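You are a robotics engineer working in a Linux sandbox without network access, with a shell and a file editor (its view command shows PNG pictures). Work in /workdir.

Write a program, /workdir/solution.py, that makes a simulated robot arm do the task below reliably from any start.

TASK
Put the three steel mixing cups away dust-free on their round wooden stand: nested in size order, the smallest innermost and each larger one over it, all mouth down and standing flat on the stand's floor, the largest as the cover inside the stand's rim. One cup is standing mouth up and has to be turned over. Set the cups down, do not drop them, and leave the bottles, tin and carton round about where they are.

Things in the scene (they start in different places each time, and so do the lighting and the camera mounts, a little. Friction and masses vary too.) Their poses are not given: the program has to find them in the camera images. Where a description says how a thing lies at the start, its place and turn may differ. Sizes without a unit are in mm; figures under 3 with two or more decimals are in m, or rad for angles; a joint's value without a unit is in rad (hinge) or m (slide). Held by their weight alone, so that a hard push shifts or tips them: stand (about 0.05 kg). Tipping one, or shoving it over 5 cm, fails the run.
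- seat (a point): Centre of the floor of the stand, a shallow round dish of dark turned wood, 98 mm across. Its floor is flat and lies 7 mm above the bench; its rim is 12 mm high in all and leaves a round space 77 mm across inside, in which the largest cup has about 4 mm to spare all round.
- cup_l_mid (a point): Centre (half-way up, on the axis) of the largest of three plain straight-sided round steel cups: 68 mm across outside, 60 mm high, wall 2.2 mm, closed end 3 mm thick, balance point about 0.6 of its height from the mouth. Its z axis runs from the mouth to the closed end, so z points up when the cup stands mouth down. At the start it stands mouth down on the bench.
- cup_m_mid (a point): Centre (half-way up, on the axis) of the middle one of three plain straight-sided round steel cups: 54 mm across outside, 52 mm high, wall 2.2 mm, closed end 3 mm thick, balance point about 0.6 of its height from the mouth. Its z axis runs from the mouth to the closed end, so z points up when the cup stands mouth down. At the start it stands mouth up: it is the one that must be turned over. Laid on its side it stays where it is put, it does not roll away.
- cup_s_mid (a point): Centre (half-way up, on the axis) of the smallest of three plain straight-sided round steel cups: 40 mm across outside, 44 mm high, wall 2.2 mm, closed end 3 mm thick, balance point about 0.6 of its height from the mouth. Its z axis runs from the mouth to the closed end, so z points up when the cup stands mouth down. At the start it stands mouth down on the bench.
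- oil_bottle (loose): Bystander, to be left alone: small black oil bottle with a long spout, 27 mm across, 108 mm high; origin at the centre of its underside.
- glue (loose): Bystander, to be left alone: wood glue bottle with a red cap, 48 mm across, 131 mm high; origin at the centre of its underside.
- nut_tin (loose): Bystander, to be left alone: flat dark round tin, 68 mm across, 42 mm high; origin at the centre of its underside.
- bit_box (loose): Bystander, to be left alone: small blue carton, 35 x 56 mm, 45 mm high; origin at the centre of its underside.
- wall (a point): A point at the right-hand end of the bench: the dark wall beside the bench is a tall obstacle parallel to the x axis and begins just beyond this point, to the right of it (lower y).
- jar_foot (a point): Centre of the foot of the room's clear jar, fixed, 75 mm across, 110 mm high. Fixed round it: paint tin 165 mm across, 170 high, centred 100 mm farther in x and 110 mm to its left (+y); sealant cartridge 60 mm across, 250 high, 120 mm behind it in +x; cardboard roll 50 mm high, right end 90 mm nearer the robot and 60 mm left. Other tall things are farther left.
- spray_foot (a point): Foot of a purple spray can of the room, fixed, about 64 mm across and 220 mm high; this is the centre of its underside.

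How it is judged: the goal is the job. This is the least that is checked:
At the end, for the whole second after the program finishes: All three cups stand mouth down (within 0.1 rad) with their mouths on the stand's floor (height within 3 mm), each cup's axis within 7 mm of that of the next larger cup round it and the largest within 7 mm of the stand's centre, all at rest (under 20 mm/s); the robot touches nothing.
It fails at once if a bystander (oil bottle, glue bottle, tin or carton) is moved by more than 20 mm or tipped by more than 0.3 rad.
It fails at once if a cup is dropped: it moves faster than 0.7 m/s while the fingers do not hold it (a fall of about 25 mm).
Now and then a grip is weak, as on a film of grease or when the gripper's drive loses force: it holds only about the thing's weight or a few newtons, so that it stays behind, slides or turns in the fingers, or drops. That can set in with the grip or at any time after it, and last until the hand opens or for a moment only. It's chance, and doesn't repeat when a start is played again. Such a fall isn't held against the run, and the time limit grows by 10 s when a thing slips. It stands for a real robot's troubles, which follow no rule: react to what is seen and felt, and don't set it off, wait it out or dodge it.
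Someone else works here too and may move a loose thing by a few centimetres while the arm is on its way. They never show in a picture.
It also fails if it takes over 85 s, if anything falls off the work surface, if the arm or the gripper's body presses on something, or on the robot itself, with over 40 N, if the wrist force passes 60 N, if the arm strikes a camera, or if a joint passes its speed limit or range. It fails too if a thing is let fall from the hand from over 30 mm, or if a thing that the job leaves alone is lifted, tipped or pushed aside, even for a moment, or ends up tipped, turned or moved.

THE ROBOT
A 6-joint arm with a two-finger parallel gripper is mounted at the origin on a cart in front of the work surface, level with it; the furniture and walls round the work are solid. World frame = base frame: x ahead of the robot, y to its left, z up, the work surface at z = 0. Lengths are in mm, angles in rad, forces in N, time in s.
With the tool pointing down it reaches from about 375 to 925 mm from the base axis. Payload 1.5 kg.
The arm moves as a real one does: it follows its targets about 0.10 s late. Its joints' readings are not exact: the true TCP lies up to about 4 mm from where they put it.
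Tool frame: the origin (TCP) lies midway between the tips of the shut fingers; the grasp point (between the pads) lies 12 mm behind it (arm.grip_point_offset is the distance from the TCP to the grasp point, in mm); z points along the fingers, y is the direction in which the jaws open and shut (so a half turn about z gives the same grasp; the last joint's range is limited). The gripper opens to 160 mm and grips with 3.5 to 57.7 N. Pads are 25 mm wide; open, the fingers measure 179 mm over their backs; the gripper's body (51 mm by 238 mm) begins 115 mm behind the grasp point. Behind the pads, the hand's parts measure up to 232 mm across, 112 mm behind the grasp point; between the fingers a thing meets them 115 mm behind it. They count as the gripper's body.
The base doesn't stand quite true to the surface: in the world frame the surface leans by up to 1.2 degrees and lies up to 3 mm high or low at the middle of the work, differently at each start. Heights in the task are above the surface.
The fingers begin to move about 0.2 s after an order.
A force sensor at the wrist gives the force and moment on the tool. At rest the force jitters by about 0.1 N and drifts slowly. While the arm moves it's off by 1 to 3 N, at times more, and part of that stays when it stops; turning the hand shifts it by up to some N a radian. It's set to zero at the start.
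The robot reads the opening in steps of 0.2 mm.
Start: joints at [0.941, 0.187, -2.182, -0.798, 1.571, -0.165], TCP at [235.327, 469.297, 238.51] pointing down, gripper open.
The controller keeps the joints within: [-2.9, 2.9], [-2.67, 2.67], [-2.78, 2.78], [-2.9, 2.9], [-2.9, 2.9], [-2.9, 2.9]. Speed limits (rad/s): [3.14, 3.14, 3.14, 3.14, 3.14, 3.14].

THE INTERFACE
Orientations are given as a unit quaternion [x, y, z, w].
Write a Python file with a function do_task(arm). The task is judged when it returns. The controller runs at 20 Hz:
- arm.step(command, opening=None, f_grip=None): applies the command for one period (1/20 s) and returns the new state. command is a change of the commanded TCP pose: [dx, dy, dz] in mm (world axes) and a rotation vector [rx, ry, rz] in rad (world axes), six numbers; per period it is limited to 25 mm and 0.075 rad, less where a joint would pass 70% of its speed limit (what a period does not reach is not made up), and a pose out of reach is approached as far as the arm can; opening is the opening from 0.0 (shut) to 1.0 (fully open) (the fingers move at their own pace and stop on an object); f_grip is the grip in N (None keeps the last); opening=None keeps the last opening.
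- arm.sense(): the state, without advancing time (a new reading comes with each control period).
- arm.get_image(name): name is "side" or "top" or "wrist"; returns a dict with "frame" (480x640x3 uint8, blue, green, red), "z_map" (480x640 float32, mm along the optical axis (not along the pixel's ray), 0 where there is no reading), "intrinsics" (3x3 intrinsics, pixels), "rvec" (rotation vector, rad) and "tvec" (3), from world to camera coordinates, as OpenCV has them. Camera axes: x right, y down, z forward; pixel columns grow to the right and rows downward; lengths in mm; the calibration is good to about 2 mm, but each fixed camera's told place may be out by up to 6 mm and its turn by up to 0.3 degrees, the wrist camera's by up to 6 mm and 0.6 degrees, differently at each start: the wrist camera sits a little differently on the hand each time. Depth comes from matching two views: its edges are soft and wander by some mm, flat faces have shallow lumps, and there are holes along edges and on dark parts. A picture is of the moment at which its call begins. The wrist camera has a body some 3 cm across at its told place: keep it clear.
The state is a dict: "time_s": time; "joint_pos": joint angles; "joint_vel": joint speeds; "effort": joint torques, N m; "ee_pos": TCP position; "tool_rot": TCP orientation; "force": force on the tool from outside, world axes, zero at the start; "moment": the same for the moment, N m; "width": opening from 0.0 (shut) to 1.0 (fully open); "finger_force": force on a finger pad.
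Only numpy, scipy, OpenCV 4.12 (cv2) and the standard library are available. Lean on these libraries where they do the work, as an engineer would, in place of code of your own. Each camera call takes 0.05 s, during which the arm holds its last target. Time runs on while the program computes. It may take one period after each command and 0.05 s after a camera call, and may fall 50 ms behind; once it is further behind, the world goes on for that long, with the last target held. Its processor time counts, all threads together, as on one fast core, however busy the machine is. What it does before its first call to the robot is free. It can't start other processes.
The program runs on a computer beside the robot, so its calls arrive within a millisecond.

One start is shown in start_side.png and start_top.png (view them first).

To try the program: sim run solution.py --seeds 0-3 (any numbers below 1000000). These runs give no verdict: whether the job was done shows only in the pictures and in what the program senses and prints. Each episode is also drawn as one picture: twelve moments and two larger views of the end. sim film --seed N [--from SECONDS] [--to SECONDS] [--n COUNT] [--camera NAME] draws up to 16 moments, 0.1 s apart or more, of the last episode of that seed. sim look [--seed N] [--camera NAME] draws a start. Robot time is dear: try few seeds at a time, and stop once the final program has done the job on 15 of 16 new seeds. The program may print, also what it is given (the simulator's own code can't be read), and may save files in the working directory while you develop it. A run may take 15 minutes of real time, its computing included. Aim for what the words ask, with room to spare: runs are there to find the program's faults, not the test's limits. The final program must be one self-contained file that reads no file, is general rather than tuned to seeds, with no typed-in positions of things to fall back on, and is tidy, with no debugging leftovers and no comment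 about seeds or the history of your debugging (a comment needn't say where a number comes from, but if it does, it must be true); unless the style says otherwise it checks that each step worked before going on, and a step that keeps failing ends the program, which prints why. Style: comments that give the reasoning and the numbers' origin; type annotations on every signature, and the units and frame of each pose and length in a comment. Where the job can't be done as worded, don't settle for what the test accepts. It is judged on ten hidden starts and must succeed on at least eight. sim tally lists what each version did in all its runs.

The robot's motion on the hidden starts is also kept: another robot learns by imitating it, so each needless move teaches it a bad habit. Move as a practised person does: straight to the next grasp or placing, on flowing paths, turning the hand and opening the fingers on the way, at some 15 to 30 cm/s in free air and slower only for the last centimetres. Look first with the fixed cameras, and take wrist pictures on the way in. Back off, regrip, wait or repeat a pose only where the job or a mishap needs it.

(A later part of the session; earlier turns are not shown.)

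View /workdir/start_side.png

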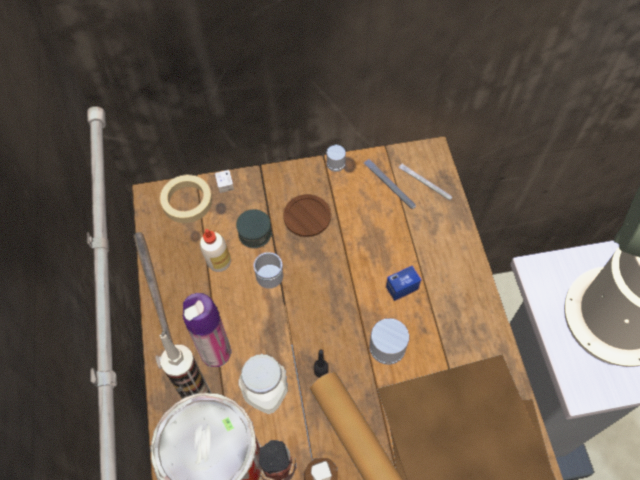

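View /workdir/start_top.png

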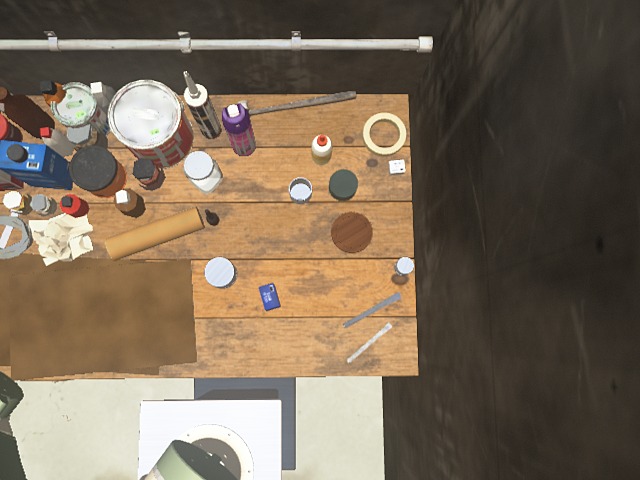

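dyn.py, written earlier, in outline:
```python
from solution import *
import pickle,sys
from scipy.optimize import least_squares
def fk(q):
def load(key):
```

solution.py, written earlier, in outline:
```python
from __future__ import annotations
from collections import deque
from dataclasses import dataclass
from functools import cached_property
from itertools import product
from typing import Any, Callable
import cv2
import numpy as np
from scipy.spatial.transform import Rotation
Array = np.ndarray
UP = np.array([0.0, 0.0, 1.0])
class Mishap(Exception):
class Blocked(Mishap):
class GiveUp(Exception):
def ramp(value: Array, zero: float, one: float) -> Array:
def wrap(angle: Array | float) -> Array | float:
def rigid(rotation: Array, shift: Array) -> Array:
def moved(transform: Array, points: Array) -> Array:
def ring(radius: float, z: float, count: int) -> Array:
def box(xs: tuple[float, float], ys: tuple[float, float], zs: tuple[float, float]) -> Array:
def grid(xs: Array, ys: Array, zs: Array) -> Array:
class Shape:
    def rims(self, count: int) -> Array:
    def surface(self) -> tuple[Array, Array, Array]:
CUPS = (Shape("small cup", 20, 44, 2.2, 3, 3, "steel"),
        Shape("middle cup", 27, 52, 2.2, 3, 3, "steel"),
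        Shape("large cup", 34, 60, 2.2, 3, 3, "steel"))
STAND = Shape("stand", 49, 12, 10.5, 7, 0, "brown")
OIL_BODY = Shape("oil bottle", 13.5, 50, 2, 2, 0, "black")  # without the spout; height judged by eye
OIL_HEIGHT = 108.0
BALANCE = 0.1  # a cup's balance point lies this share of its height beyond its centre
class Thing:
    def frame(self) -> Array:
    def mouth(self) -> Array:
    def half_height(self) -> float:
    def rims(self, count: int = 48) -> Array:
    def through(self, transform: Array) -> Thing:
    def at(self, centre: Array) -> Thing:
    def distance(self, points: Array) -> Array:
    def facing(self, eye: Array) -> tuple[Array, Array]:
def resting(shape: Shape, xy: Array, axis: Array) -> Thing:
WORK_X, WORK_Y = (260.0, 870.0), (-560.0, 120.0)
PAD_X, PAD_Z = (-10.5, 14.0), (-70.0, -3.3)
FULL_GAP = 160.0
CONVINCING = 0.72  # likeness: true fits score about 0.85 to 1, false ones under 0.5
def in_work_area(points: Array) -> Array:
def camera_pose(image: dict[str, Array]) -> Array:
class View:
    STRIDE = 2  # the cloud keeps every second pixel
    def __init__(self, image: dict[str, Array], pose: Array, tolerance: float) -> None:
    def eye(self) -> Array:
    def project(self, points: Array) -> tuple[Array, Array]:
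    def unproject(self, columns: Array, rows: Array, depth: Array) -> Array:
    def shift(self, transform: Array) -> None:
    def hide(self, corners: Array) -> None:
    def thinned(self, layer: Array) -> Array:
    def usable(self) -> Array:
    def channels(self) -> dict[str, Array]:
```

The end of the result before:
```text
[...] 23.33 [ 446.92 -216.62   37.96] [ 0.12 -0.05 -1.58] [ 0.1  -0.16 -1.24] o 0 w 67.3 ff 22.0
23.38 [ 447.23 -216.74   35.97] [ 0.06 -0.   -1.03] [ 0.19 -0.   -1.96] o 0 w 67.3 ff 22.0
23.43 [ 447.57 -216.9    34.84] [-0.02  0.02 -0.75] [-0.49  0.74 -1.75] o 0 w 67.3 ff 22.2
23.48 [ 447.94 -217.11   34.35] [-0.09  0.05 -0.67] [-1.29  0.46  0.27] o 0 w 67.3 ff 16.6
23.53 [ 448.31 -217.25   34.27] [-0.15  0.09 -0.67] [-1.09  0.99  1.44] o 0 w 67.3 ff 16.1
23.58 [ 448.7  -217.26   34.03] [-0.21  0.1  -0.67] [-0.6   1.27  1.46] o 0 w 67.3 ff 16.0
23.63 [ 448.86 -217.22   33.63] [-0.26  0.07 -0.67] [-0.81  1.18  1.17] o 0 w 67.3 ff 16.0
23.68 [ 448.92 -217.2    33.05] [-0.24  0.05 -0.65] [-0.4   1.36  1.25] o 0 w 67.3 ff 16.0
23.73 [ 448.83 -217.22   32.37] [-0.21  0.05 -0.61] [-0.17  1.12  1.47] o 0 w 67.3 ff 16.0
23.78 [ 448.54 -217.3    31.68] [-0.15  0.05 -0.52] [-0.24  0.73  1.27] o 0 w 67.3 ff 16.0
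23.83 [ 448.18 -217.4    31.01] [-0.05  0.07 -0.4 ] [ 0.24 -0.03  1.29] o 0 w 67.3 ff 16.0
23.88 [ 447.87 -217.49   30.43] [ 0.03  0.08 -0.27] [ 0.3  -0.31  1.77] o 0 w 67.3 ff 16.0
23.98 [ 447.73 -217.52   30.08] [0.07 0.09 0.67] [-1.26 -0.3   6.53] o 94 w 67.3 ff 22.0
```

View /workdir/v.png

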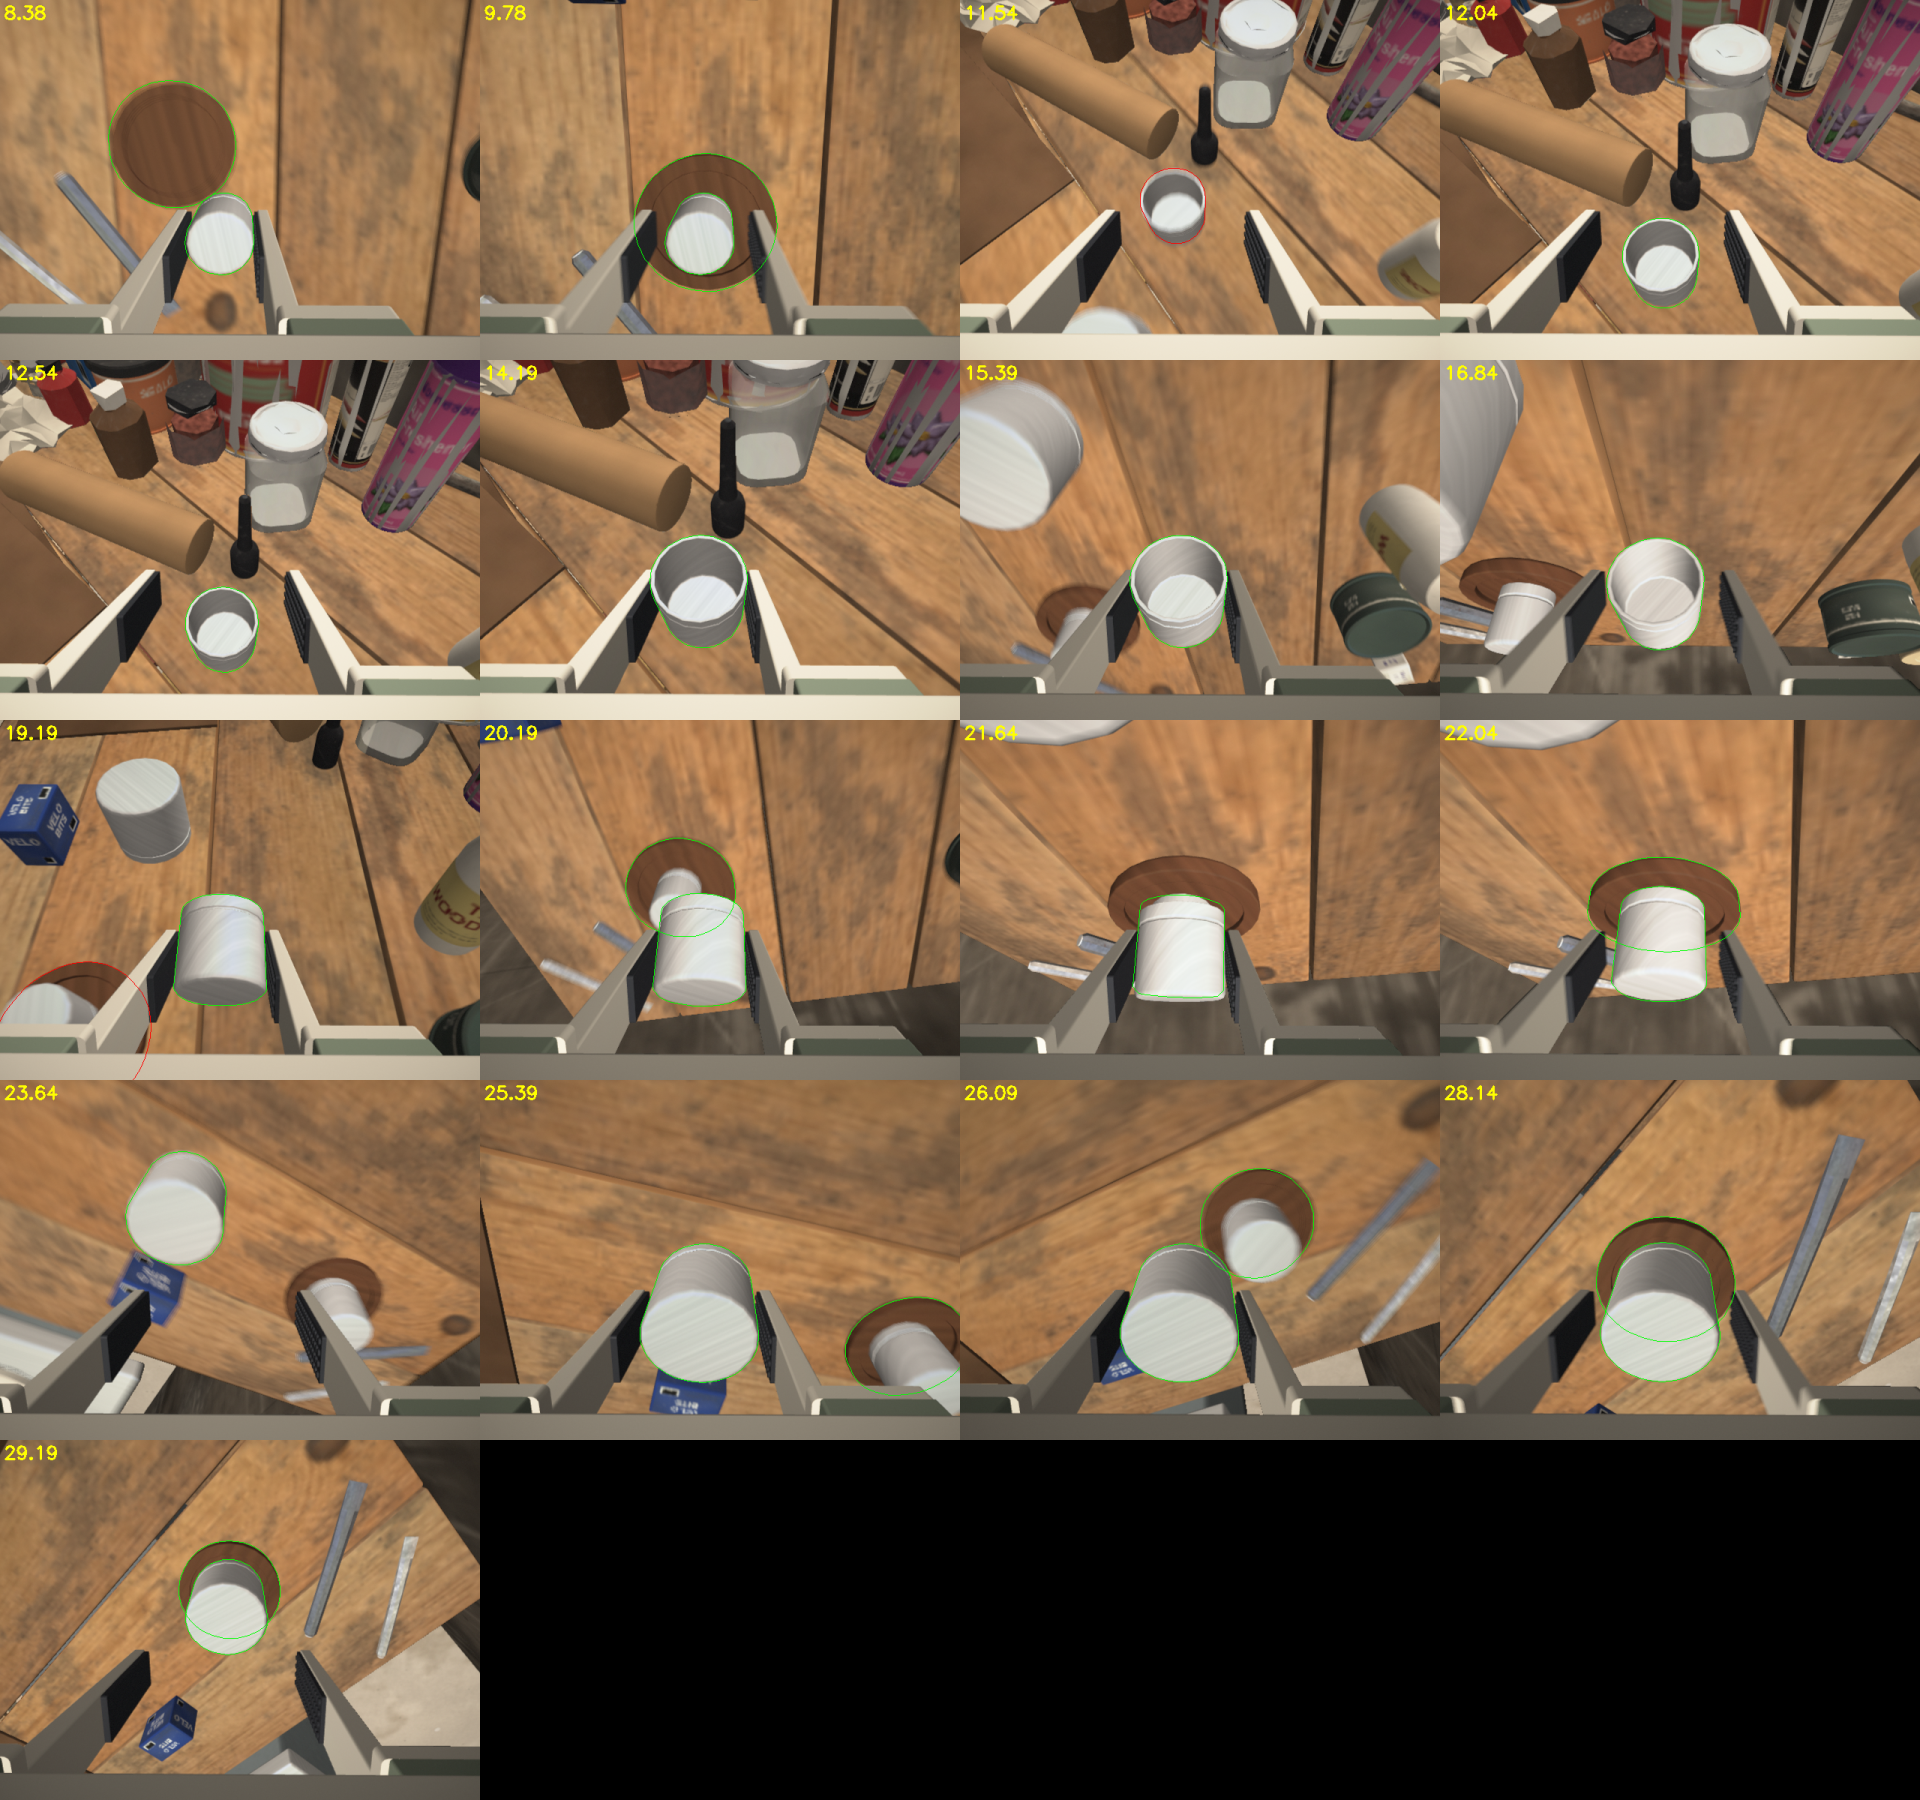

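```bash
cd /workdir; cat > blurtail.py <<'E'

import pickle
def do_task(arm):
    r=Robot(arm);S=Site(r.top,r.fixed_view('side'));c=S.things[STAND].centre
    A=np.array([c[0]+0,c[1]+70,170,0,0.]);B=A+[0,-140,0,0,0];out=[]
    r.follow(plan_route(S,r.lead,A,160,None).poses);r.wait(len(r.path)*.05+.3)
    def snap():
        st=r.state;im=arm.get_image('wrist');out.append((st,im))
    for a,b,v in((A,B,250),(B,A,250)):
        r.follow(straight(a,b,v));r.wait(.6);snap();r.wait(len(r.path)*.05+.5)
    r.follow(straight(A,(A+B)/2,200));r.wait(1.2);snap()
    pickle.dump((out,r.mount,r.told_mount,r.from_world,{k.name:(t.centre,t.axis) for k,t in S.things.items()}),open('/workdir/data/blur%d.pkl'%int(c[0]),'wb'))
E
cat solution.py blurtail.py > blur.py; sim run blur.py --seeds 11; cat > t9.py <<'E'
from solution import *
import pickle,glob
from dyn import fk
np.set_printoptions(precision=2,suppress=True,linewidth=200)
for f in glob.glob('data/blur*.pkl'):
  out,m,tm,B,T=pickle.load(open(f,'rb'));o=[]
  for st,im in out:
    v=View(im,B@camera_pose(im)@np.linalg.inv(tm)@m,4);v.shift(rigid(np.eye(3),bench_frame(v)[2]@[*v.eye[:2],0,1]*UP))
    q=st['joint_pos'][None];vel=(fk(q+1e-3*st['joint_vel'])[0]-fk(q)[0])[0]*1e3
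    s=track(v,Thing(STAND,*T['stand']));C=v.cloud[v.solid];C=C[np.hypot(*(C[:,:2]-s.centre[:2]).T)<62]
    hh=C[:,2].clip(0,12)*(C[:,2]>3.5)/v.project(C)[1]**-2
    print(vel,'rgb',s.centre,'depth',(C[:,:2]*hh[:,None]).sum(0)/hh.sum(),'tool',moved(camera_pose(im)@np.linalg.inv(tm),np.zeros(3))-st['ee_pos'])
    u=v.project(s.centre)[0].astype(int);print((v.channels['light'][u[1]-3:u[1]+4,u[0]-75:u[0]-45].mean(0)*100).round().astype(int));o.append(im['frame'])
  cv2.imwrite('v.png',np.hstack(o))
E
python3 t9.py
```

View /workdir/v.png

```text
seed 11: ran (8.1 s)
  peaks (forces smoothed over 0.04 s; joint_speed as a share of its limit): {'wrist_N': 3.0, 'joint_speed': 0.23}
seed 11 drawn, picture: /workdir/pics/film_37_11.png
1 run
[  -1.88 -235.7    -0.96] rgb [ 393.08 -287.85    5.26] depth [ 395.32 -287.01] tool [ 0.  0. -0.]
[102 102 103 104 105 106 107 108 109 111 112 112 112 112 110 103  99  90  83  75  67  59  59  59  58  58  57  55  57  55]
[  3.05 236.27   2.13] rgb [ 392.99 -283.67    4.55] depth [ 395.87 -286.95] tool [0. 0. 0.]
[103 103 103 105 105 106 108 108 110 111 112 113 113 113 111 105  99  91  86  77  69  60  59  59  59  59  58  55  56  55]
[ 0.79 -1.07  1.48] rgb [ 393.13 -286.16    5.04] depth [ 395.88 -286.85] tool [-0.  0. -0.]
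[102 103 104 104 105 105 107 109 110 112 113 114 115 113 111 109 104  82  60  60  60  59  59  59  59  59  58  58  56  47]
```

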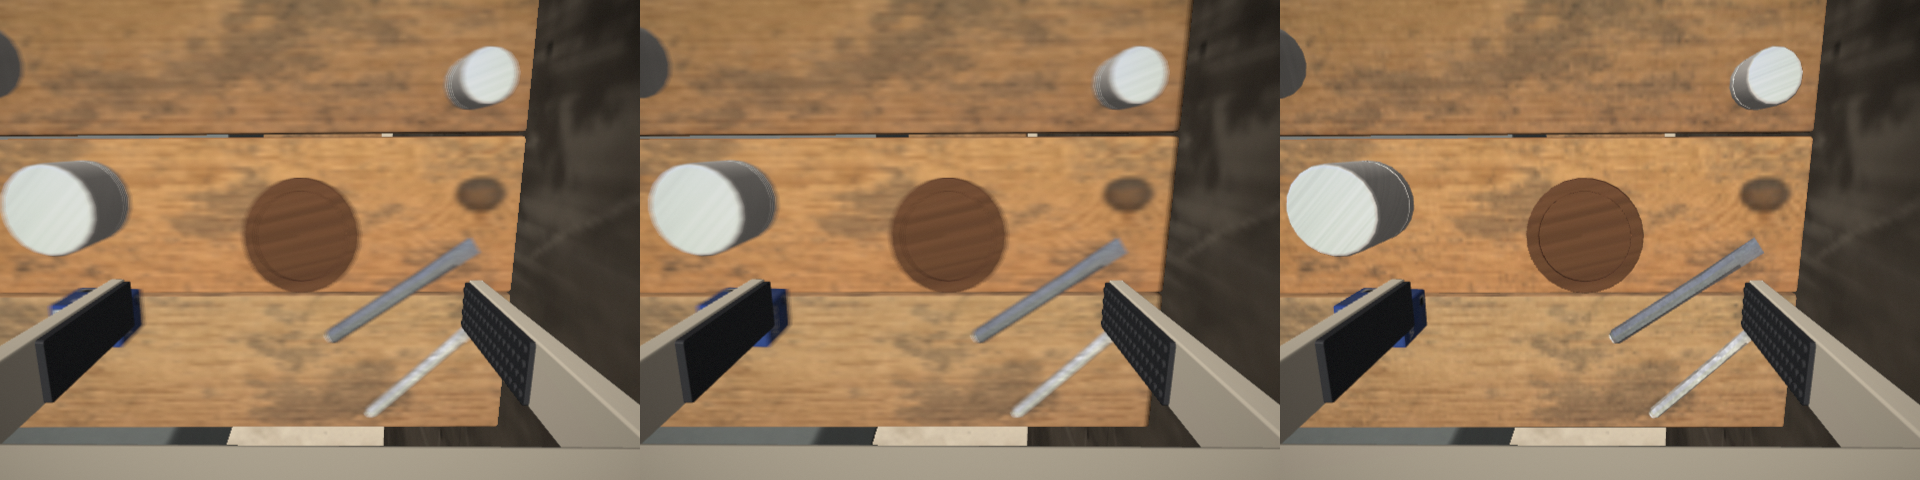

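```bash
cd /workdir && ls && cat p1.py
```

```bash
cd /workdir && cat p2.py
```

```bash
cd /workdir && head -330 p3.py
```

```bash
cd /workdir && tail -n +331 p3.py; cat devtail.py; cat ed.py
```

```text
a1.py
a2.py
a3.py
blur.py
blurtail.py
build.sh
data
dev.py
devtail.py
dyn.py
dyn2.py
ed.py
explore.py
grab.py
hm.py
lg.py
p1.py
p2.py
p3.py
pics
pr
solution.py
stall.py
stalltail.py
start_side.png
start_top.png
t1.py
t2.py
t3.py
t4.py
t5.py
t6.py
t7.py
t8.py
t9.py
v.png
v2.png
v3.png
wv.py
"""Nest three steel cups, mouth down, on their wooden stand.

The top camera gives the layout and a map of obstacles. The cups then go onto the stand from
the smallest to the largest. A cup that stands mouth up is turned in two quarter turns, because
the hand cannot lie level so close to the bench: it is gripped with the hand leaning one way,
laid on its side with the hand leaning the other way, gripped again and set down mouth first.
Wrist pictures taken on the way in measure the cup and the stand relative to the hand, which
cancels the errors of the joints and of the fixed cameras.

Conventions: lengths in mm, angles in rad, times in s, forces in N.
  bench frame  the world frame, leaned and raised so that the bench is z = 0. Everything is in
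               this frame unless its comment says otherwise.
  tool frame   origin at the TCP, z along the fingers, y along the jaws, camera on the +x side.
  hand pose    [x, y, z, yaw, tilt]: the TCP, the heading of the tool's x axis, and the lean of
               the fingers from straight down towards that heading. The jaws stay level.
"""
from __future__ import annotations

from collections import deque
from dataclasses import dataclass
from functools import cached_property
from itertools import product
from typing import Any, Callable

import cv2
import numpy as np
from scipy.spatial.transform import Rotation

Array = np.ndarray
UP = np.array([0.0, 0.0, 1.0])


class Mishap(Exception):
    """A step did not work; look again and retry."""


class Blocked(Mishap):
    """The hand or its load met something, or would have."""


class GiveUp(Exception):
    """The job cannot be carried on."""


# ------------------------------------------------------------------------------ geometry

def ramp(value: Array, zero: float, one: float) -> Array:
    """Soft threshold: 0 at `zero`, 1 at `one`."""
    return np.clip((value - zero) / (one - zero), 0.0, 1.0)


def wrap(angle: Array | float) -> Array | float:
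    """The same angle within -pi..pi."""
    return (angle + np.pi) % (2 * np.pi) - np.pi


def rigid(rotation: Array, shift: Array) -> Array:
    """4x4 transform from a 3x3 rotation and a shift in mm."""
    transform = np.eye(4)
    transform[:3, :3], transform[:3, 3] = rotation, shift
    return transform


def moved(transform: Array, points: Array) -> Array:
    """Points (..., 3) put through a 4x4 transform."""
    return points @ transform[:3, :3].T + transform[:3, 3]


def ring(radius: float, z: float, count: int) -> Array:
    """Points on a circle round the z axis, mm."""
    angle = np.arange(count) * 2 * np.pi / count
    return np.column_stack([radius * np.cos(angle), radius * np.sin(angle), np.full(count, z)])


def box(xs: tuple[float, float], ys: tuple[float, float], zs: tuple[float, float]) -> Array:
    """The eight corners of a box, mm."""
    return np.array(list(product(xs, ys, zs)), float)


def grid(xs: Array, ys: Array, zs: Array) -> Array:
    """All combinations of the coordinates as rows of (x, y, z)."""
    return np.stack(np.meshgrid(xs, ys, zs), -1).reshape(-1, 3).astype(float)


@dataclass(frozen=True)
class Shape:
    """A round vessel, mm. Own frame: origin half-way up the axis, z from mouth to closed end."""
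    name: str
    radius: float
    height: float
    wall: float
    base: float
    chamfer: float  # of the closed end's edge
    colour: str  # as View.colour names it

    def rims(self, count: int) -> Array:
        """Points round the outer edges, own frame."""
        half, radius = self.height / 2, self.radius - 0.2  # the facets lie just inside the circle
        return np.vstack([ring(radius, -half, count), ring(radius, half - self.chamfer, count),
                          ring(radius - self.chamfer, half, count)])

    @cached_property
    def surface(self) -> tuple[Array, Array, Array]:
        """Surface points, their normals and whether they are on the inside, own frame.

        They keep about 5 mm from the edges, where depth readings are unreliable."""
        half, bore = self.height / 2, self.radius - self.wall
        parts = []
        for share, count in ((0.25, 6), (0.5, 12), (0.75, 18)):
            parts.append((ring(share * self.radius, half, count), UP, False))
            parts.append((ring(share * bore, half - self.base, count), -UP, True))
        if self.wall > 8:
            parts.append((ring(bore + self.wall / 2, -half, 48), -UP, False))
        for z in np.arange(7 - half, half - 5, 10):
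            parts.append((ring(self.radius, z, 24), ring(1, 0, 24), False))
            parts.append((ring(bore, z, 16), ring(-1, 0, 16), True))
        return (np.vstack([points for points, _, _ in parts]),
                np.vstack([np.broadcast_to(normal, points.shape) for points, normal, _ in parts]),
                np.concatenate([np.full(len(points), inner) for points, _, inner in parts]))


# Sizes from the task's description; the cups' chamfer was measured in wrist pictures.
CUPS = (Shape("small cup", 20, 44, 2.2, 3, 3, "steel"),
        Shape("middle cup", 27, 52, 2.2, 3, 3, "steel"),
        Shape("large cup", 34, 60, 2.2, 3, 3, "steel"))
STAND = Shape("stand", 49, 12, 10.5, 7, 0, "brown")
OIL_BODY = Shape("oil bottle", 13.5, 50, 2, 2, 0, "black")  # without the spout; height judged by eye
OIL_HEIGHT = 108.0
BALANCE = 0.1  # a cup's balance point lies this share of its height beyond its centre


@dataclass(frozen=True)
class Thing:
    """A vessel at a place: centre in mm and unit axis from mouth to closed end."""
    shape: Shape
    centre: Array
    axis: Array

    @cached_property
    def frame(self) -> Array:
        """4x4 transform from the shape's own frame."""
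        x = np.cross(np.eye(3)[np.argmin(np.abs(self.axis))], self.axis)
        x /= np.linalg.norm(x)
        return rigid(np.column_stack([x, np.cross(self.axis, x), self.axis]), self.centre)

    @property
    def mouth(self) -> Array:
        """Centre of the mouth, mm."""
        return self.centre - self.axis * self.shape.height / 2

    @property
    def half_height(self) -> float:
        """How far it reaches above and below its centre, mm."""
        return (abs(self.axis[2]) * self.shape.height / 2
                + np.hypot(*self.axis[:2]) * self.shape.radius)

    def rims(self, count: int = 48) -> Array:
        """Points round the outer edges, mm."""
        return moved(self.frame, self.shape.rims(count))

    def through(self, transform: Array) -> Thing:
        """The same thing put through a 4x4 transform."""
        return Thing(self.shape, moved(transform, self.centre), transform[:3, :3] @ self.axis)

    def at(self, centre: Array) -> Thing:
        """The same thing with its centre elsewhere, mm."""
        return Thing(self.shape, centre, self.axis)

    def distance(self, points: Array) -> Array:
        """Distance of points (..., 3) from the thing taken as solid, mm; 0 inside."""
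        local = (points - self.centre) @ self.frame[:3, :3]
        radial = np.hypot(local[..., 0], local[..., 1]) - self.shape.radius
        axial = np.abs(local[..., 2]) - self.shape.height / 2
        return np.hypot(np.maximum(radial, 0), np.maximum(axial, 0))

    def facing(self, eye: Array) -> tuple[Array, Array]:
        """The surface points (mm) and normals that a camera at `eye` sees well."""
        points, normals, inner = self.shape.surface
        rays = (eye - self.centre) @ self.frame[:3, :3] - points
        rays /= np.linalg.norm(rays, axis=1, keepdims=True)
        to_mouth = (-self.shape.height / 2 - points[:, 2]) / np.minimum(rays[:, 2], -1e-6)
        way_out = np.linalg.norm(points[:, :2] + to_mouth[:, None] * rays[:, :2], axis=1)
        seen = (np.sum(rays * normals, axis=1) > 0.35) & (
            ~inner | (way_out < self.shape.radius - self.shape.wall - 3))
        return moved(self.frame, points[seen]), normals[seen] @ self.frame[:3, :3].T


def resting(shape: Shape, xy: Array, axis: Array) -> Thing:
    """The shape resting on the bench at `xy`, mm."""
    thing = Thing(shape, np.zeros(3), axis)
    return thing.at(np.array([xy[0], xy[1], thing.half_height]))


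# ------------------------------------------------------------------------------ perception

# The stretch of bench that is searched, mm: within reach and short of the clutter on the left.
WORK_X, WORK_Y = (260.0, 870.0), (-560.0, 120.0)
# The black patch that a finger pad makes, tool frame, mm; averaged over many wrist pictures.
PAD_X, PAD_Z = (-10.5, 14.0), (-70.0, -3.3)
FULL_GAP = 160.0
CONVINCING = 0.72  # likeness: true fits score about 0.85 to 1, false ones under 0.5


def in_work_area(points: Array) -> Array:
    """Which of the points (..., 3) lie over the stretch of bench that is searched."""
    x, y = points[..., 0], points[..., 1]
    return (x > WORK_X[0]) & (x < WORK_X[1]) & (y > WORK_Y[0]) & (y < WORK_Y[1])


def camera_pose(image: dict[str, Array]) -> Array:
    """4x4 transform from the camera to the world frame, as the camera tells it."""
    return np.linalg.inv(rigid(cv2.Rodrigues(image["rvec"])[0], np.ravel(image["tvec"])))


class View:
    """One picture with depth, taken from a known place."""

    STRIDE = 2  # the cloud keeps every second pixel

    def __init__(self, image: dict[str, Array], pose: Array, tolerance: float) -> None:
        """`pose`: 4x4 from camera to bench frame. `tolerance`: depth error to allow for, mm."""
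        self.frame, self.depth = image["frame"], image["z_map"]
        self.focal, self.middle = np.diag(image["intrinsics"])[:2], image["intrinsics"][:2, 2]
        self.inverse_intrinsics = np.linalg.inv(image["intrinsics"])
        self.pose, self.tolerance = pose.copy(), tolerance
        self.hidden = np.zeros(self.depth.shape, np.uint8)  # pixels covered by the hand or its load
        self.colours: dict[str, Array] = {}
        depth = cv2.medianBlur(np.ascontiguousarray(self.depth[::self.STRIDE, ::self.STRIDE]), 3)
        rows, columns = self.STRIDE * np.indices(depth.shape, np.float32)
        self.cloud = self.unproject(columns, rows, depth)
        # Depth edges are smeared into points that hang in the air; leave those out.
        step = cv2.morphologyEx(depth, cv2.MORPH_GRADIENT, np.ones((3, 3), np.uint8))
        self.solid = (depth > 0) & (step < 0.04 * depth)

    @property
    def eye(self) -> Array:
        """Place of the camera, mm."""
        return self.pose[:3, 3]

    def project(self, points: Array) -> tuple[Array, Array]:
        """Pixels (..., 2) and depths (mm) of points (..., 3)."""
        local = (points - self.eye) @ self.pose[:3, :3]
        depth = np.maximum(local[..., 2], 1.0)
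        return local[..., :2] / depth[..., None] * self.focal + self.middle, depth

    def unproject(self, columns: Array, rows: Array, depth: Array) -> Array:
        """Points (..., 3) at the given pixels and depths, mm."""
        rays = np.dstack([columns * depth, rows * depth, depth]).astype(np.float32)
        to_bench = np.column_stack([self.pose[:3, :3] @ self.inverse_intrinsics, self.eye])
        return cv2.transform(rays, to_bench).reshape(*depth.shape, 3)

    def shift(self, transform: Array) -> None:
        """Correct the camera's place by a 4x4 transform."""
        self.pose, self.cloud = transform @ self.pose, cv2.transform(self.cloud, transform[:3])

    def hide(self, corners: Array) -> None:
        """Mark the convex body with these corners (mm) as blocking the view, with a margin."""
        hull = cv2.convexHull(np.round(self.project(corners)[0]).astype(np.int32))
        cv2.fillConvexPoly(self.hidden, hull, 1)
        cv2.polylines(self.hidden, [hull], True, 1, 9)

    def thinned(self, layer: Array) -> Array:
        """A picture-sized layer at the cloud's pixels."""
        return layer[::self.STRIDE, ::self.STRIDE]

    @property
    def usable(self) -> Array:
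        """Which points of the cloud show the scene itself."""
        return self.solid & (self.thinned(self.hidden) == 0)

    @cached_property
    def channels(self) -> dict[str, Array]:
        """Brightness and warmth (red minus blue) as shares of the bench's own.

        Taking the bench as the standard removes the changes of lighting."""
        blue, green, red = cv2.split(self.frame.astype(np.float32))
        layers = {"light": blue + green + red, "warm": red - blue}
        bench = self.solid & (np.abs(self.cloud[..., 2]) < 10) & in_work_area(self.cloud)
        if bench.sum() < 200:
            bench = np.ones_like(bench)
        return {name: layer / max(float(np.median(self.thinned(layer)[bench][::5])), 1.0)
                for name, layer in layers.items()}

    def colour(self, name: str) -> Array:
        """How much each pixel looks like "steel", "brown" wood or "black" plastic, 0..1."""
        if name not in self.colours:
            light = self.channels["light"]
            tint = self.channels["warm"] / (light + 0.01)
            if name == "steel":  # grey: neither warm like wood, blue like the carton nor dark
                self.colours[name] = ramp(np.abs(tint + 0.2), 0.85, 0.65) * ramp(light, 0.4, 0.55)
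            elif name == "brown":
                self.colours[name] = ramp(light, 0.85, 0.72) * ramp(tint, 0.5, 0.7)
            else:
                self.colours[name] = ramp(light, 0.7, 0.55)
        return self.colours[name]


def read(layer: Array, pixels: Array, outside: float = 0.0, smooth: bool = False) -> Array:
    """Values of a picture-sized layer at pixels (n, 2) or (n, m, 2)."""
    if pixels.size == 0:
        return np.zeros(pixels.shape[:-1], layer.dtype)
    where = pixels.astype(np.float32).reshape(len(pixels), -1, 2)
    values = cv2.remap(layer, where, None, cv2.INTER_LINEAR if smooth else cv2.INTER_NEAREST,
                       borderMode=cv2.BORDER_CONSTANT, borderValue=outside)
    return values.reshape(pixels.shape[:-1])


def bench_frame(view: View) -> Array:
    """4x4 transform that lays the bench seen by a fixed camera onto z = 0."""
    points = view.cloud[view.solid & in_work_area(view.cloud)]
    basis = np.column_stack([points[:, :2], np.ones(len(points))])
    plane = np.zeros(3)
    for band in (25, 15, 10, 6, 6):
        near = np.abs(points[:, 2] - basis @ plane) < band
        plane = np.linalg.lstsq(basis[near], points[near, 2], rcond=None)[0]
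    lean = Rotation.from_rotvec([-plane[1], plane[0], 0.0]).as_matrix()
    return rigid(lean, -plane[2] * UP)


def outline(view: View, corners: Array, count: int) -> tuple[Array, Array]:
    """Evenly spaced points (mm) on a convex body's outline, and its outward normals (pixels)."""
    pixels = view.project(corners)[0]
    first = cv2.convexHull(pixels.astype(np.float32), returnPoints=False).ravel()
    second = np.roll(first, -1)
    sides = pixels[second] - pixels[first]
    lengths = np.linalg.norm(sides, axis=1)
    ends = np.cumsum(lengths)
    along = (np.arange(count) + 0.5) / count * ends[-1]
    side = np.searchsorted(ends, along)
    back = ((ends[side] - along) / lengths[side])[:, None]
    points = corners[first[side]] * back + corners[second[side]] * (1 - back)
    return points, sides[side, ::-1] * [1, -1] / lengths[side, None]


def match_edges(view: View, corners: Array, layer: Array, hidden: Array,
                reach: float) -> tuple[Array, Array, Array]:
    """Find a convex body's outline within `reach` mm, where `layer` rises going outwards.

    Returns points on the body, directions, and how far each point must move that way, mm."""
    points, normals = outline(view, corners, 90)
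    pixels, depth = view.project(points)
    span = int(np.ceil(reach * view.focal[0] / depth.mean())) + 2
    offsets = np.arange(-span - 2, span + 3)
    lines = pixels[:, None] + normals[:, None] * offsets[:, None]
    profile = read(layer, lines, smooth=True)
    slope = profile[:, 2:] - profile[:, :-2]
    best = 1 + np.argmax(slope[:, 1:-1] * np.exp(-0.5 * (offsets[2:-2] / span) ** 2), axis=1)
    before, peak, after = (slope[np.arange(len(best)), best + k] for k in (-1, 0, 1))
    vertex = 0.5 * (after - before) / np.maximum(2 * peak - before - after, 1e-3)
    offset = offsets[best + 1] + np.clip(vertex, -1, 1)
    found = pixels + normals * offset[:, None]
    good = (peak > 0.12) & (read(hidden, pixels, 1) == 0) & (read(hidden, found, 1) == 0)
    # An edge pixel confines its point to the plane through the camera and the edge's tangent.
    inward = -np.sum(normals * (found - view.middle) / view.focal, axis=1)
    planes = np.column_stack([normals, inward]) @ view.pose[:3, :3].T
    planes /= np.linalg.norm(planes, axis=1, keepdims=True)
    return points[good], planes[good], np.sum(planes * (view.eye - points), axis=1)[good]


def match_depth(view: View, thing: Thing, hidden: Array) -> tuple[Array, Array, Array]:
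    """Like match_edges, for the thing's surface against the depth readings."""
    points, normals = thing.facing(view.eye)
    pixels = np.round(view.project(points)[0])
    gaps = view.unproject(*pixels.T, read(view.depth, pixels)) - points
    good = (read(hidden, pixels, 1) == 0) & (np.linalg.norm(gaps, axis=1) < 15)
    return points[good], normals[good], np.sum(gaps * normals, axis=1)[good]


def best_motion(matches: list[tuple[Array, Array, Array]], pivot: Array, scatter: float,
                turn: float) -> Array:
    """The small 4x4 motion that best satisfies the matches.

    Misfits beyond `scatter` mm count little; `turn` (rad) is how freely it turns about `pivot`."""
    points, directions, needed = (np.concatenate(column) for column in zip(*matches))
    design = np.column_stack([directions, np.cross(points - pivot, directions)])
    damping = np.diag([0.5] * 3 + [turn ** -2] * 3)
    twist = np.zeros(6)
    for _ in range(3):
        weights = 1 / (1 + ((needed - design @ twist) / scatter) ** 2) ** 2
        twist = np.linalg.solve((design.T * weights) @ design + damping,
                                (design.T * weights) @ needed)
    rotation = Rotation.from_rotvec(twist[3:]).as_matrix()
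    return rigid(rotation, pivot + twist[:3] - rotation @ pivot)


def calibrate_wrist(image: dict[str, Array], mount: Array, gap: float) -> Array:
    """The wrist camera's true 4x4 mount (camera to tool frame), from where it sees the pads.

    `mount` is the told one; `gap` is the opening, mm."""
    view = View(image, mount, 5.0)
    layer = np.log(image["frame"].sum(axis=2, dtype=np.float32) + 60)  # the pads are black
    pads = [box(PAD_X, (side * gap / 2,) * 2, PAD_Z) for side in (-1, 1)]
    # Coarse: the shift, within the mount's stated error, with most contrast across the outlines.
    shifts = grid(*[np.arange(-9, 9.1, 1.5)] * 3)
    contrast = np.zeros(len(shifts))
    for pad in pads:
        points, normals = outline(view, pad, 24)
        pixels = view.project(points + shifts[:, None])[0]
        rise = read(layer, pixels + 4 * normals) - read(layer, pixels - 4 * normals)
        contrast += np.minimum(rise, 0.5).sum(axis=1)
    view.pose = rigid(np.eye(3), -shifts[np.argmax(contrast)]) @ view.pose
    for reach in (2.5, 2.0, 1.5, 1.0, 1.0, 1.0):
        matches = [match_edges(view, pad, layer, view.hidden, reach) for pad in pads]
        # The pads' near ends show two edges, of which the lighting picks one; leave them out.
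        matches = [tuple(column[match[0][:, 2] > PAD_Z[0] + 5] for column in match)
                   for match in matches]
        view.pose = np.linalg.inv(best_motion(matches, np.zeros(3), reach / 2, 0.02)) @ view.pose
    return view.pose


def blocked(view: View, shape: Shape) -> Array:
    """Pixels that say nothing about the shape; for the stand, cups on it are in the way too."""
    if shape is not STAND:
        return view.hidden
    steel = (view.colour("steel") > 0.5).astype(np.uint8)
    return view.hidden | cv2.dilate(steel, np.ones((5, 5), np.uint8))


def likeness(view: View, thing: Thing, shifts: Array, hidden: Array) -> Array:
    """How well the picture shows the thing when moved by each of the shifts (mm), 0..1.

    Its surface must have the right colour and depth, and must end at its outline."""
    surface = thing.facing(view.eye)[0]
    if len(surface) == 0:
        return np.zeros(len(shifts))
    border, normals = outline(view, thing.rims(24), 32)
    # 3.5 mm either side of the outline, or more where the pixels are coarse.
    outwards = max(3.5, view.tolerance / 2.5) * normals @ view.pose[:3, :2].T
    score = np.ones(len(shifts))
    for points, tolerance, wanted in ((surface[::1 + len(surface) // 60], view.tolerance, 1),
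                                      (border - outwards, 60.0, 1), (border + outwards, 25.0, 0)):
        pixels, expected = view.project(points + shifts[:, None])
        depth = read(view.depth, pixels)
        # Outside the outline, the same colour may appear only well behind the thing.
        misfit = np.abs(depth - expected) if wanted else depth - expected
        agrees = np.where(depth > 0, ramp(misfit, 2 * tolerance, tolerance), 0.9)
        filled = read(view.colour(thing.shape.colour), pixels) * agrees
        # Where something else stands in front, a miss counts little.
        in_front = wanted * (depth > 0) * (depth < expected - 25)
        seen = (read(hidden, pixels, 1) == 0) * (1 - 0.75 * in_front)
        # A thing of which under a fifth is in sight cannot score fully.
        score *= (np.sum(seen * (1 - np.abs(filled - wanted)), axis=1)
                  / np.maximum(seen.sum(axis=1), 0.2 * len(points)))
    return score


def search(view: View, guesses: list[Thing], shifts: Array) -> tuple[Thing, float]:
    """The best of the guesses, each tried at all the shifts (mm), and its likeness."""
    hidden = blocked(view, guesses[0].shape)
    scores = np.array([likeness(view, guess, shifts, hidden) for guess in guesses])
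    # Of near equals take the first guess and the smallest shift.
    scores[1:] -= 0.03
    scores -= 2e-4 * np.linalg.norm(shifts, axis=1)
    which, shift = np.unravel_index(np.argmax(scores), scores.shape)
    return guesses[which].at(guesses[which].centre + shifts[shift]), float(scores[which, shift])


def refine(view: View, thing: Thing) -> tuple[Thing, float]:
    """Fit a thing known to within some mm to a wrist picture; also returns its likeness."""
    hidden = blocked(view, thing.shape)
    # Steel differs from the bench in warmth, the stand in brightness. The stand stays level.
    layer, turn = ((view.channels["light"], 1e-4) if thing.shape is STAND
                   else (view.channels["warm"], 0.1))
    for reach in (6.0, 4.0, 2.5, 1.5, 1.5):
        matches = [match_edges(view, thing.rims(), layer, hidden, reach),
                   match_depth(view, thing, hidden)]
        thing = thing.through(best_motion(matches, thing.centre, reach, turn))
    return thing, float(likeness(view, thing, np.zeros((1, 3)), hidden)[0])


def find(view: View, shape: Shape, axes: list[Array], wall: float) -> tuple[Thing | None, float]:
    """Look for the shape resting on the bench with one of the axes, anywhere left of y = `wall`
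    (mm). Returns the best candidate and its likeness."""
    mask = ((view.thinned(view.colour(shape.colour)) > 0.5) & (view.thinned(view.hidden) == 0)
            & in_work_area(view.cloud) & (view.cloud[..., 1] > wall + 20)
            & (np.abs(view.cloud[..., 2] - 30) < 45))
    # Anything much thinner than the shape, such as a file or a crack in the bench, is not it.
    thin = int(0.6 * shape.radius * view.focal[0] / view.eye[2] / view.STRIDE)
    mask = cv2.morphologyEx(mask.astype(np.uint8), cv2.MORPH_OPEN, np.ones((thin + 1,) * 2, np.uint8))
    count, labels = cv2.connectedComponents(mask)
    best: tuple[Thing | None, float] = (None, 0.0)
    for label in range(1, count):
        low, high = np.percentile(view.cloud[labels == label][:, :2], [2, 98], axis=0)
        spans = np.maximum((high - low) / 2 - shape.radius, 0) + 16
        shifts = grid(*[np.arange(-span, span, 4) for span in spans], np.zeros(1))
        found = search(view, [resting(shape, (low + high) / 2, axis) for axis in axes], shifts)
        best = max(best, found, key=lambda candidate: candidate[1])
    return best


def settled(cup: Thing) -> Thing:
    """Remove a fit's slight lean from a vessel that plainly stands or lies flat."""
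    axis = np.where([abs(cup.axis[2]) > 0.997] * 2 + [abs(cup.axis[2]) < 0.07], 0.0, cup.axis)
    return Thing(cup.shape, cup.centre, axis / np.linalg.norm(axis))


def turned(thing: Thing, about: Array, angles: Array) -> list[Thing]:
    """Copies of the thing turned round its centre, about a unit vector, by each angle."""
    return [Thing(thing.shape, thing.centre, axis)
            for axis in Rotation.from_rotvec(np.outer(angles, about)).apply(thing.axis)]


def track(view: View, thing: Thing) -> Thing | None:
    """Measure a thing in a wrist picture near where it is expected; None if it isn't seen."""
    if view.project(thing.centre)[1] < 60:  # beside or behind the camera
        return None
    lying = bool(abs(thing.axis[2]) < 0.5)
    # First within the fixed cameras' error, then as far as someone may have moved it. From above
    # a lying cup looks the same either way round, so it is reversed only if nothing else fits.
    for span, step, angles in ((12, 3, [0]), (72, 6, [0, -0.5, 0.5]), (24, 6, [np.pi]))[:2 + lying]:
        steps = np.arange(-span, span + 1, step)
        guesses = turned(thing, UP, np.array(angles)) if lying else [thing]
        fitted, score = refine(view, search(view, guesses, grid(steps, steps, np.zeros(1)))[0])
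        if score > CONVINCING:
            return settled(fitted)
    return None


def find_fallen(view: View, shape: Shape, stand: Thing, wall: float) -> Thing | None:
    """Look for a cup in any pose: first resting on the bench, then leaning on the stand's pile."""
    level = ring(1, 0, 16)
    guess, _ = find(view, shape, [UP, -UP, *level], wall)
    if guess is not None:
        fitted, score = refine(view, guess)
        if score > CONVINCING:
            return settled(fitted)
    axes = [UP, -UP, *level[::2]] + [np.sin(lean) * heading + np.cos(lean) * UP
                                    for lean in np.radians([30, 60, 120, 150]) for heading in level[::2]]
    steps = np.arange(-72, 73, 9)
    guess, _ = search(view, [resting(shape, stand.centre, axis) for axis in axes],
                      grid(steps, steps, np.array([4, 12, 30, 52])))
    fitted, score = refine(view, refine(view, guess)[0])
    return settled(fitted) if score > CONVINCING else None
```

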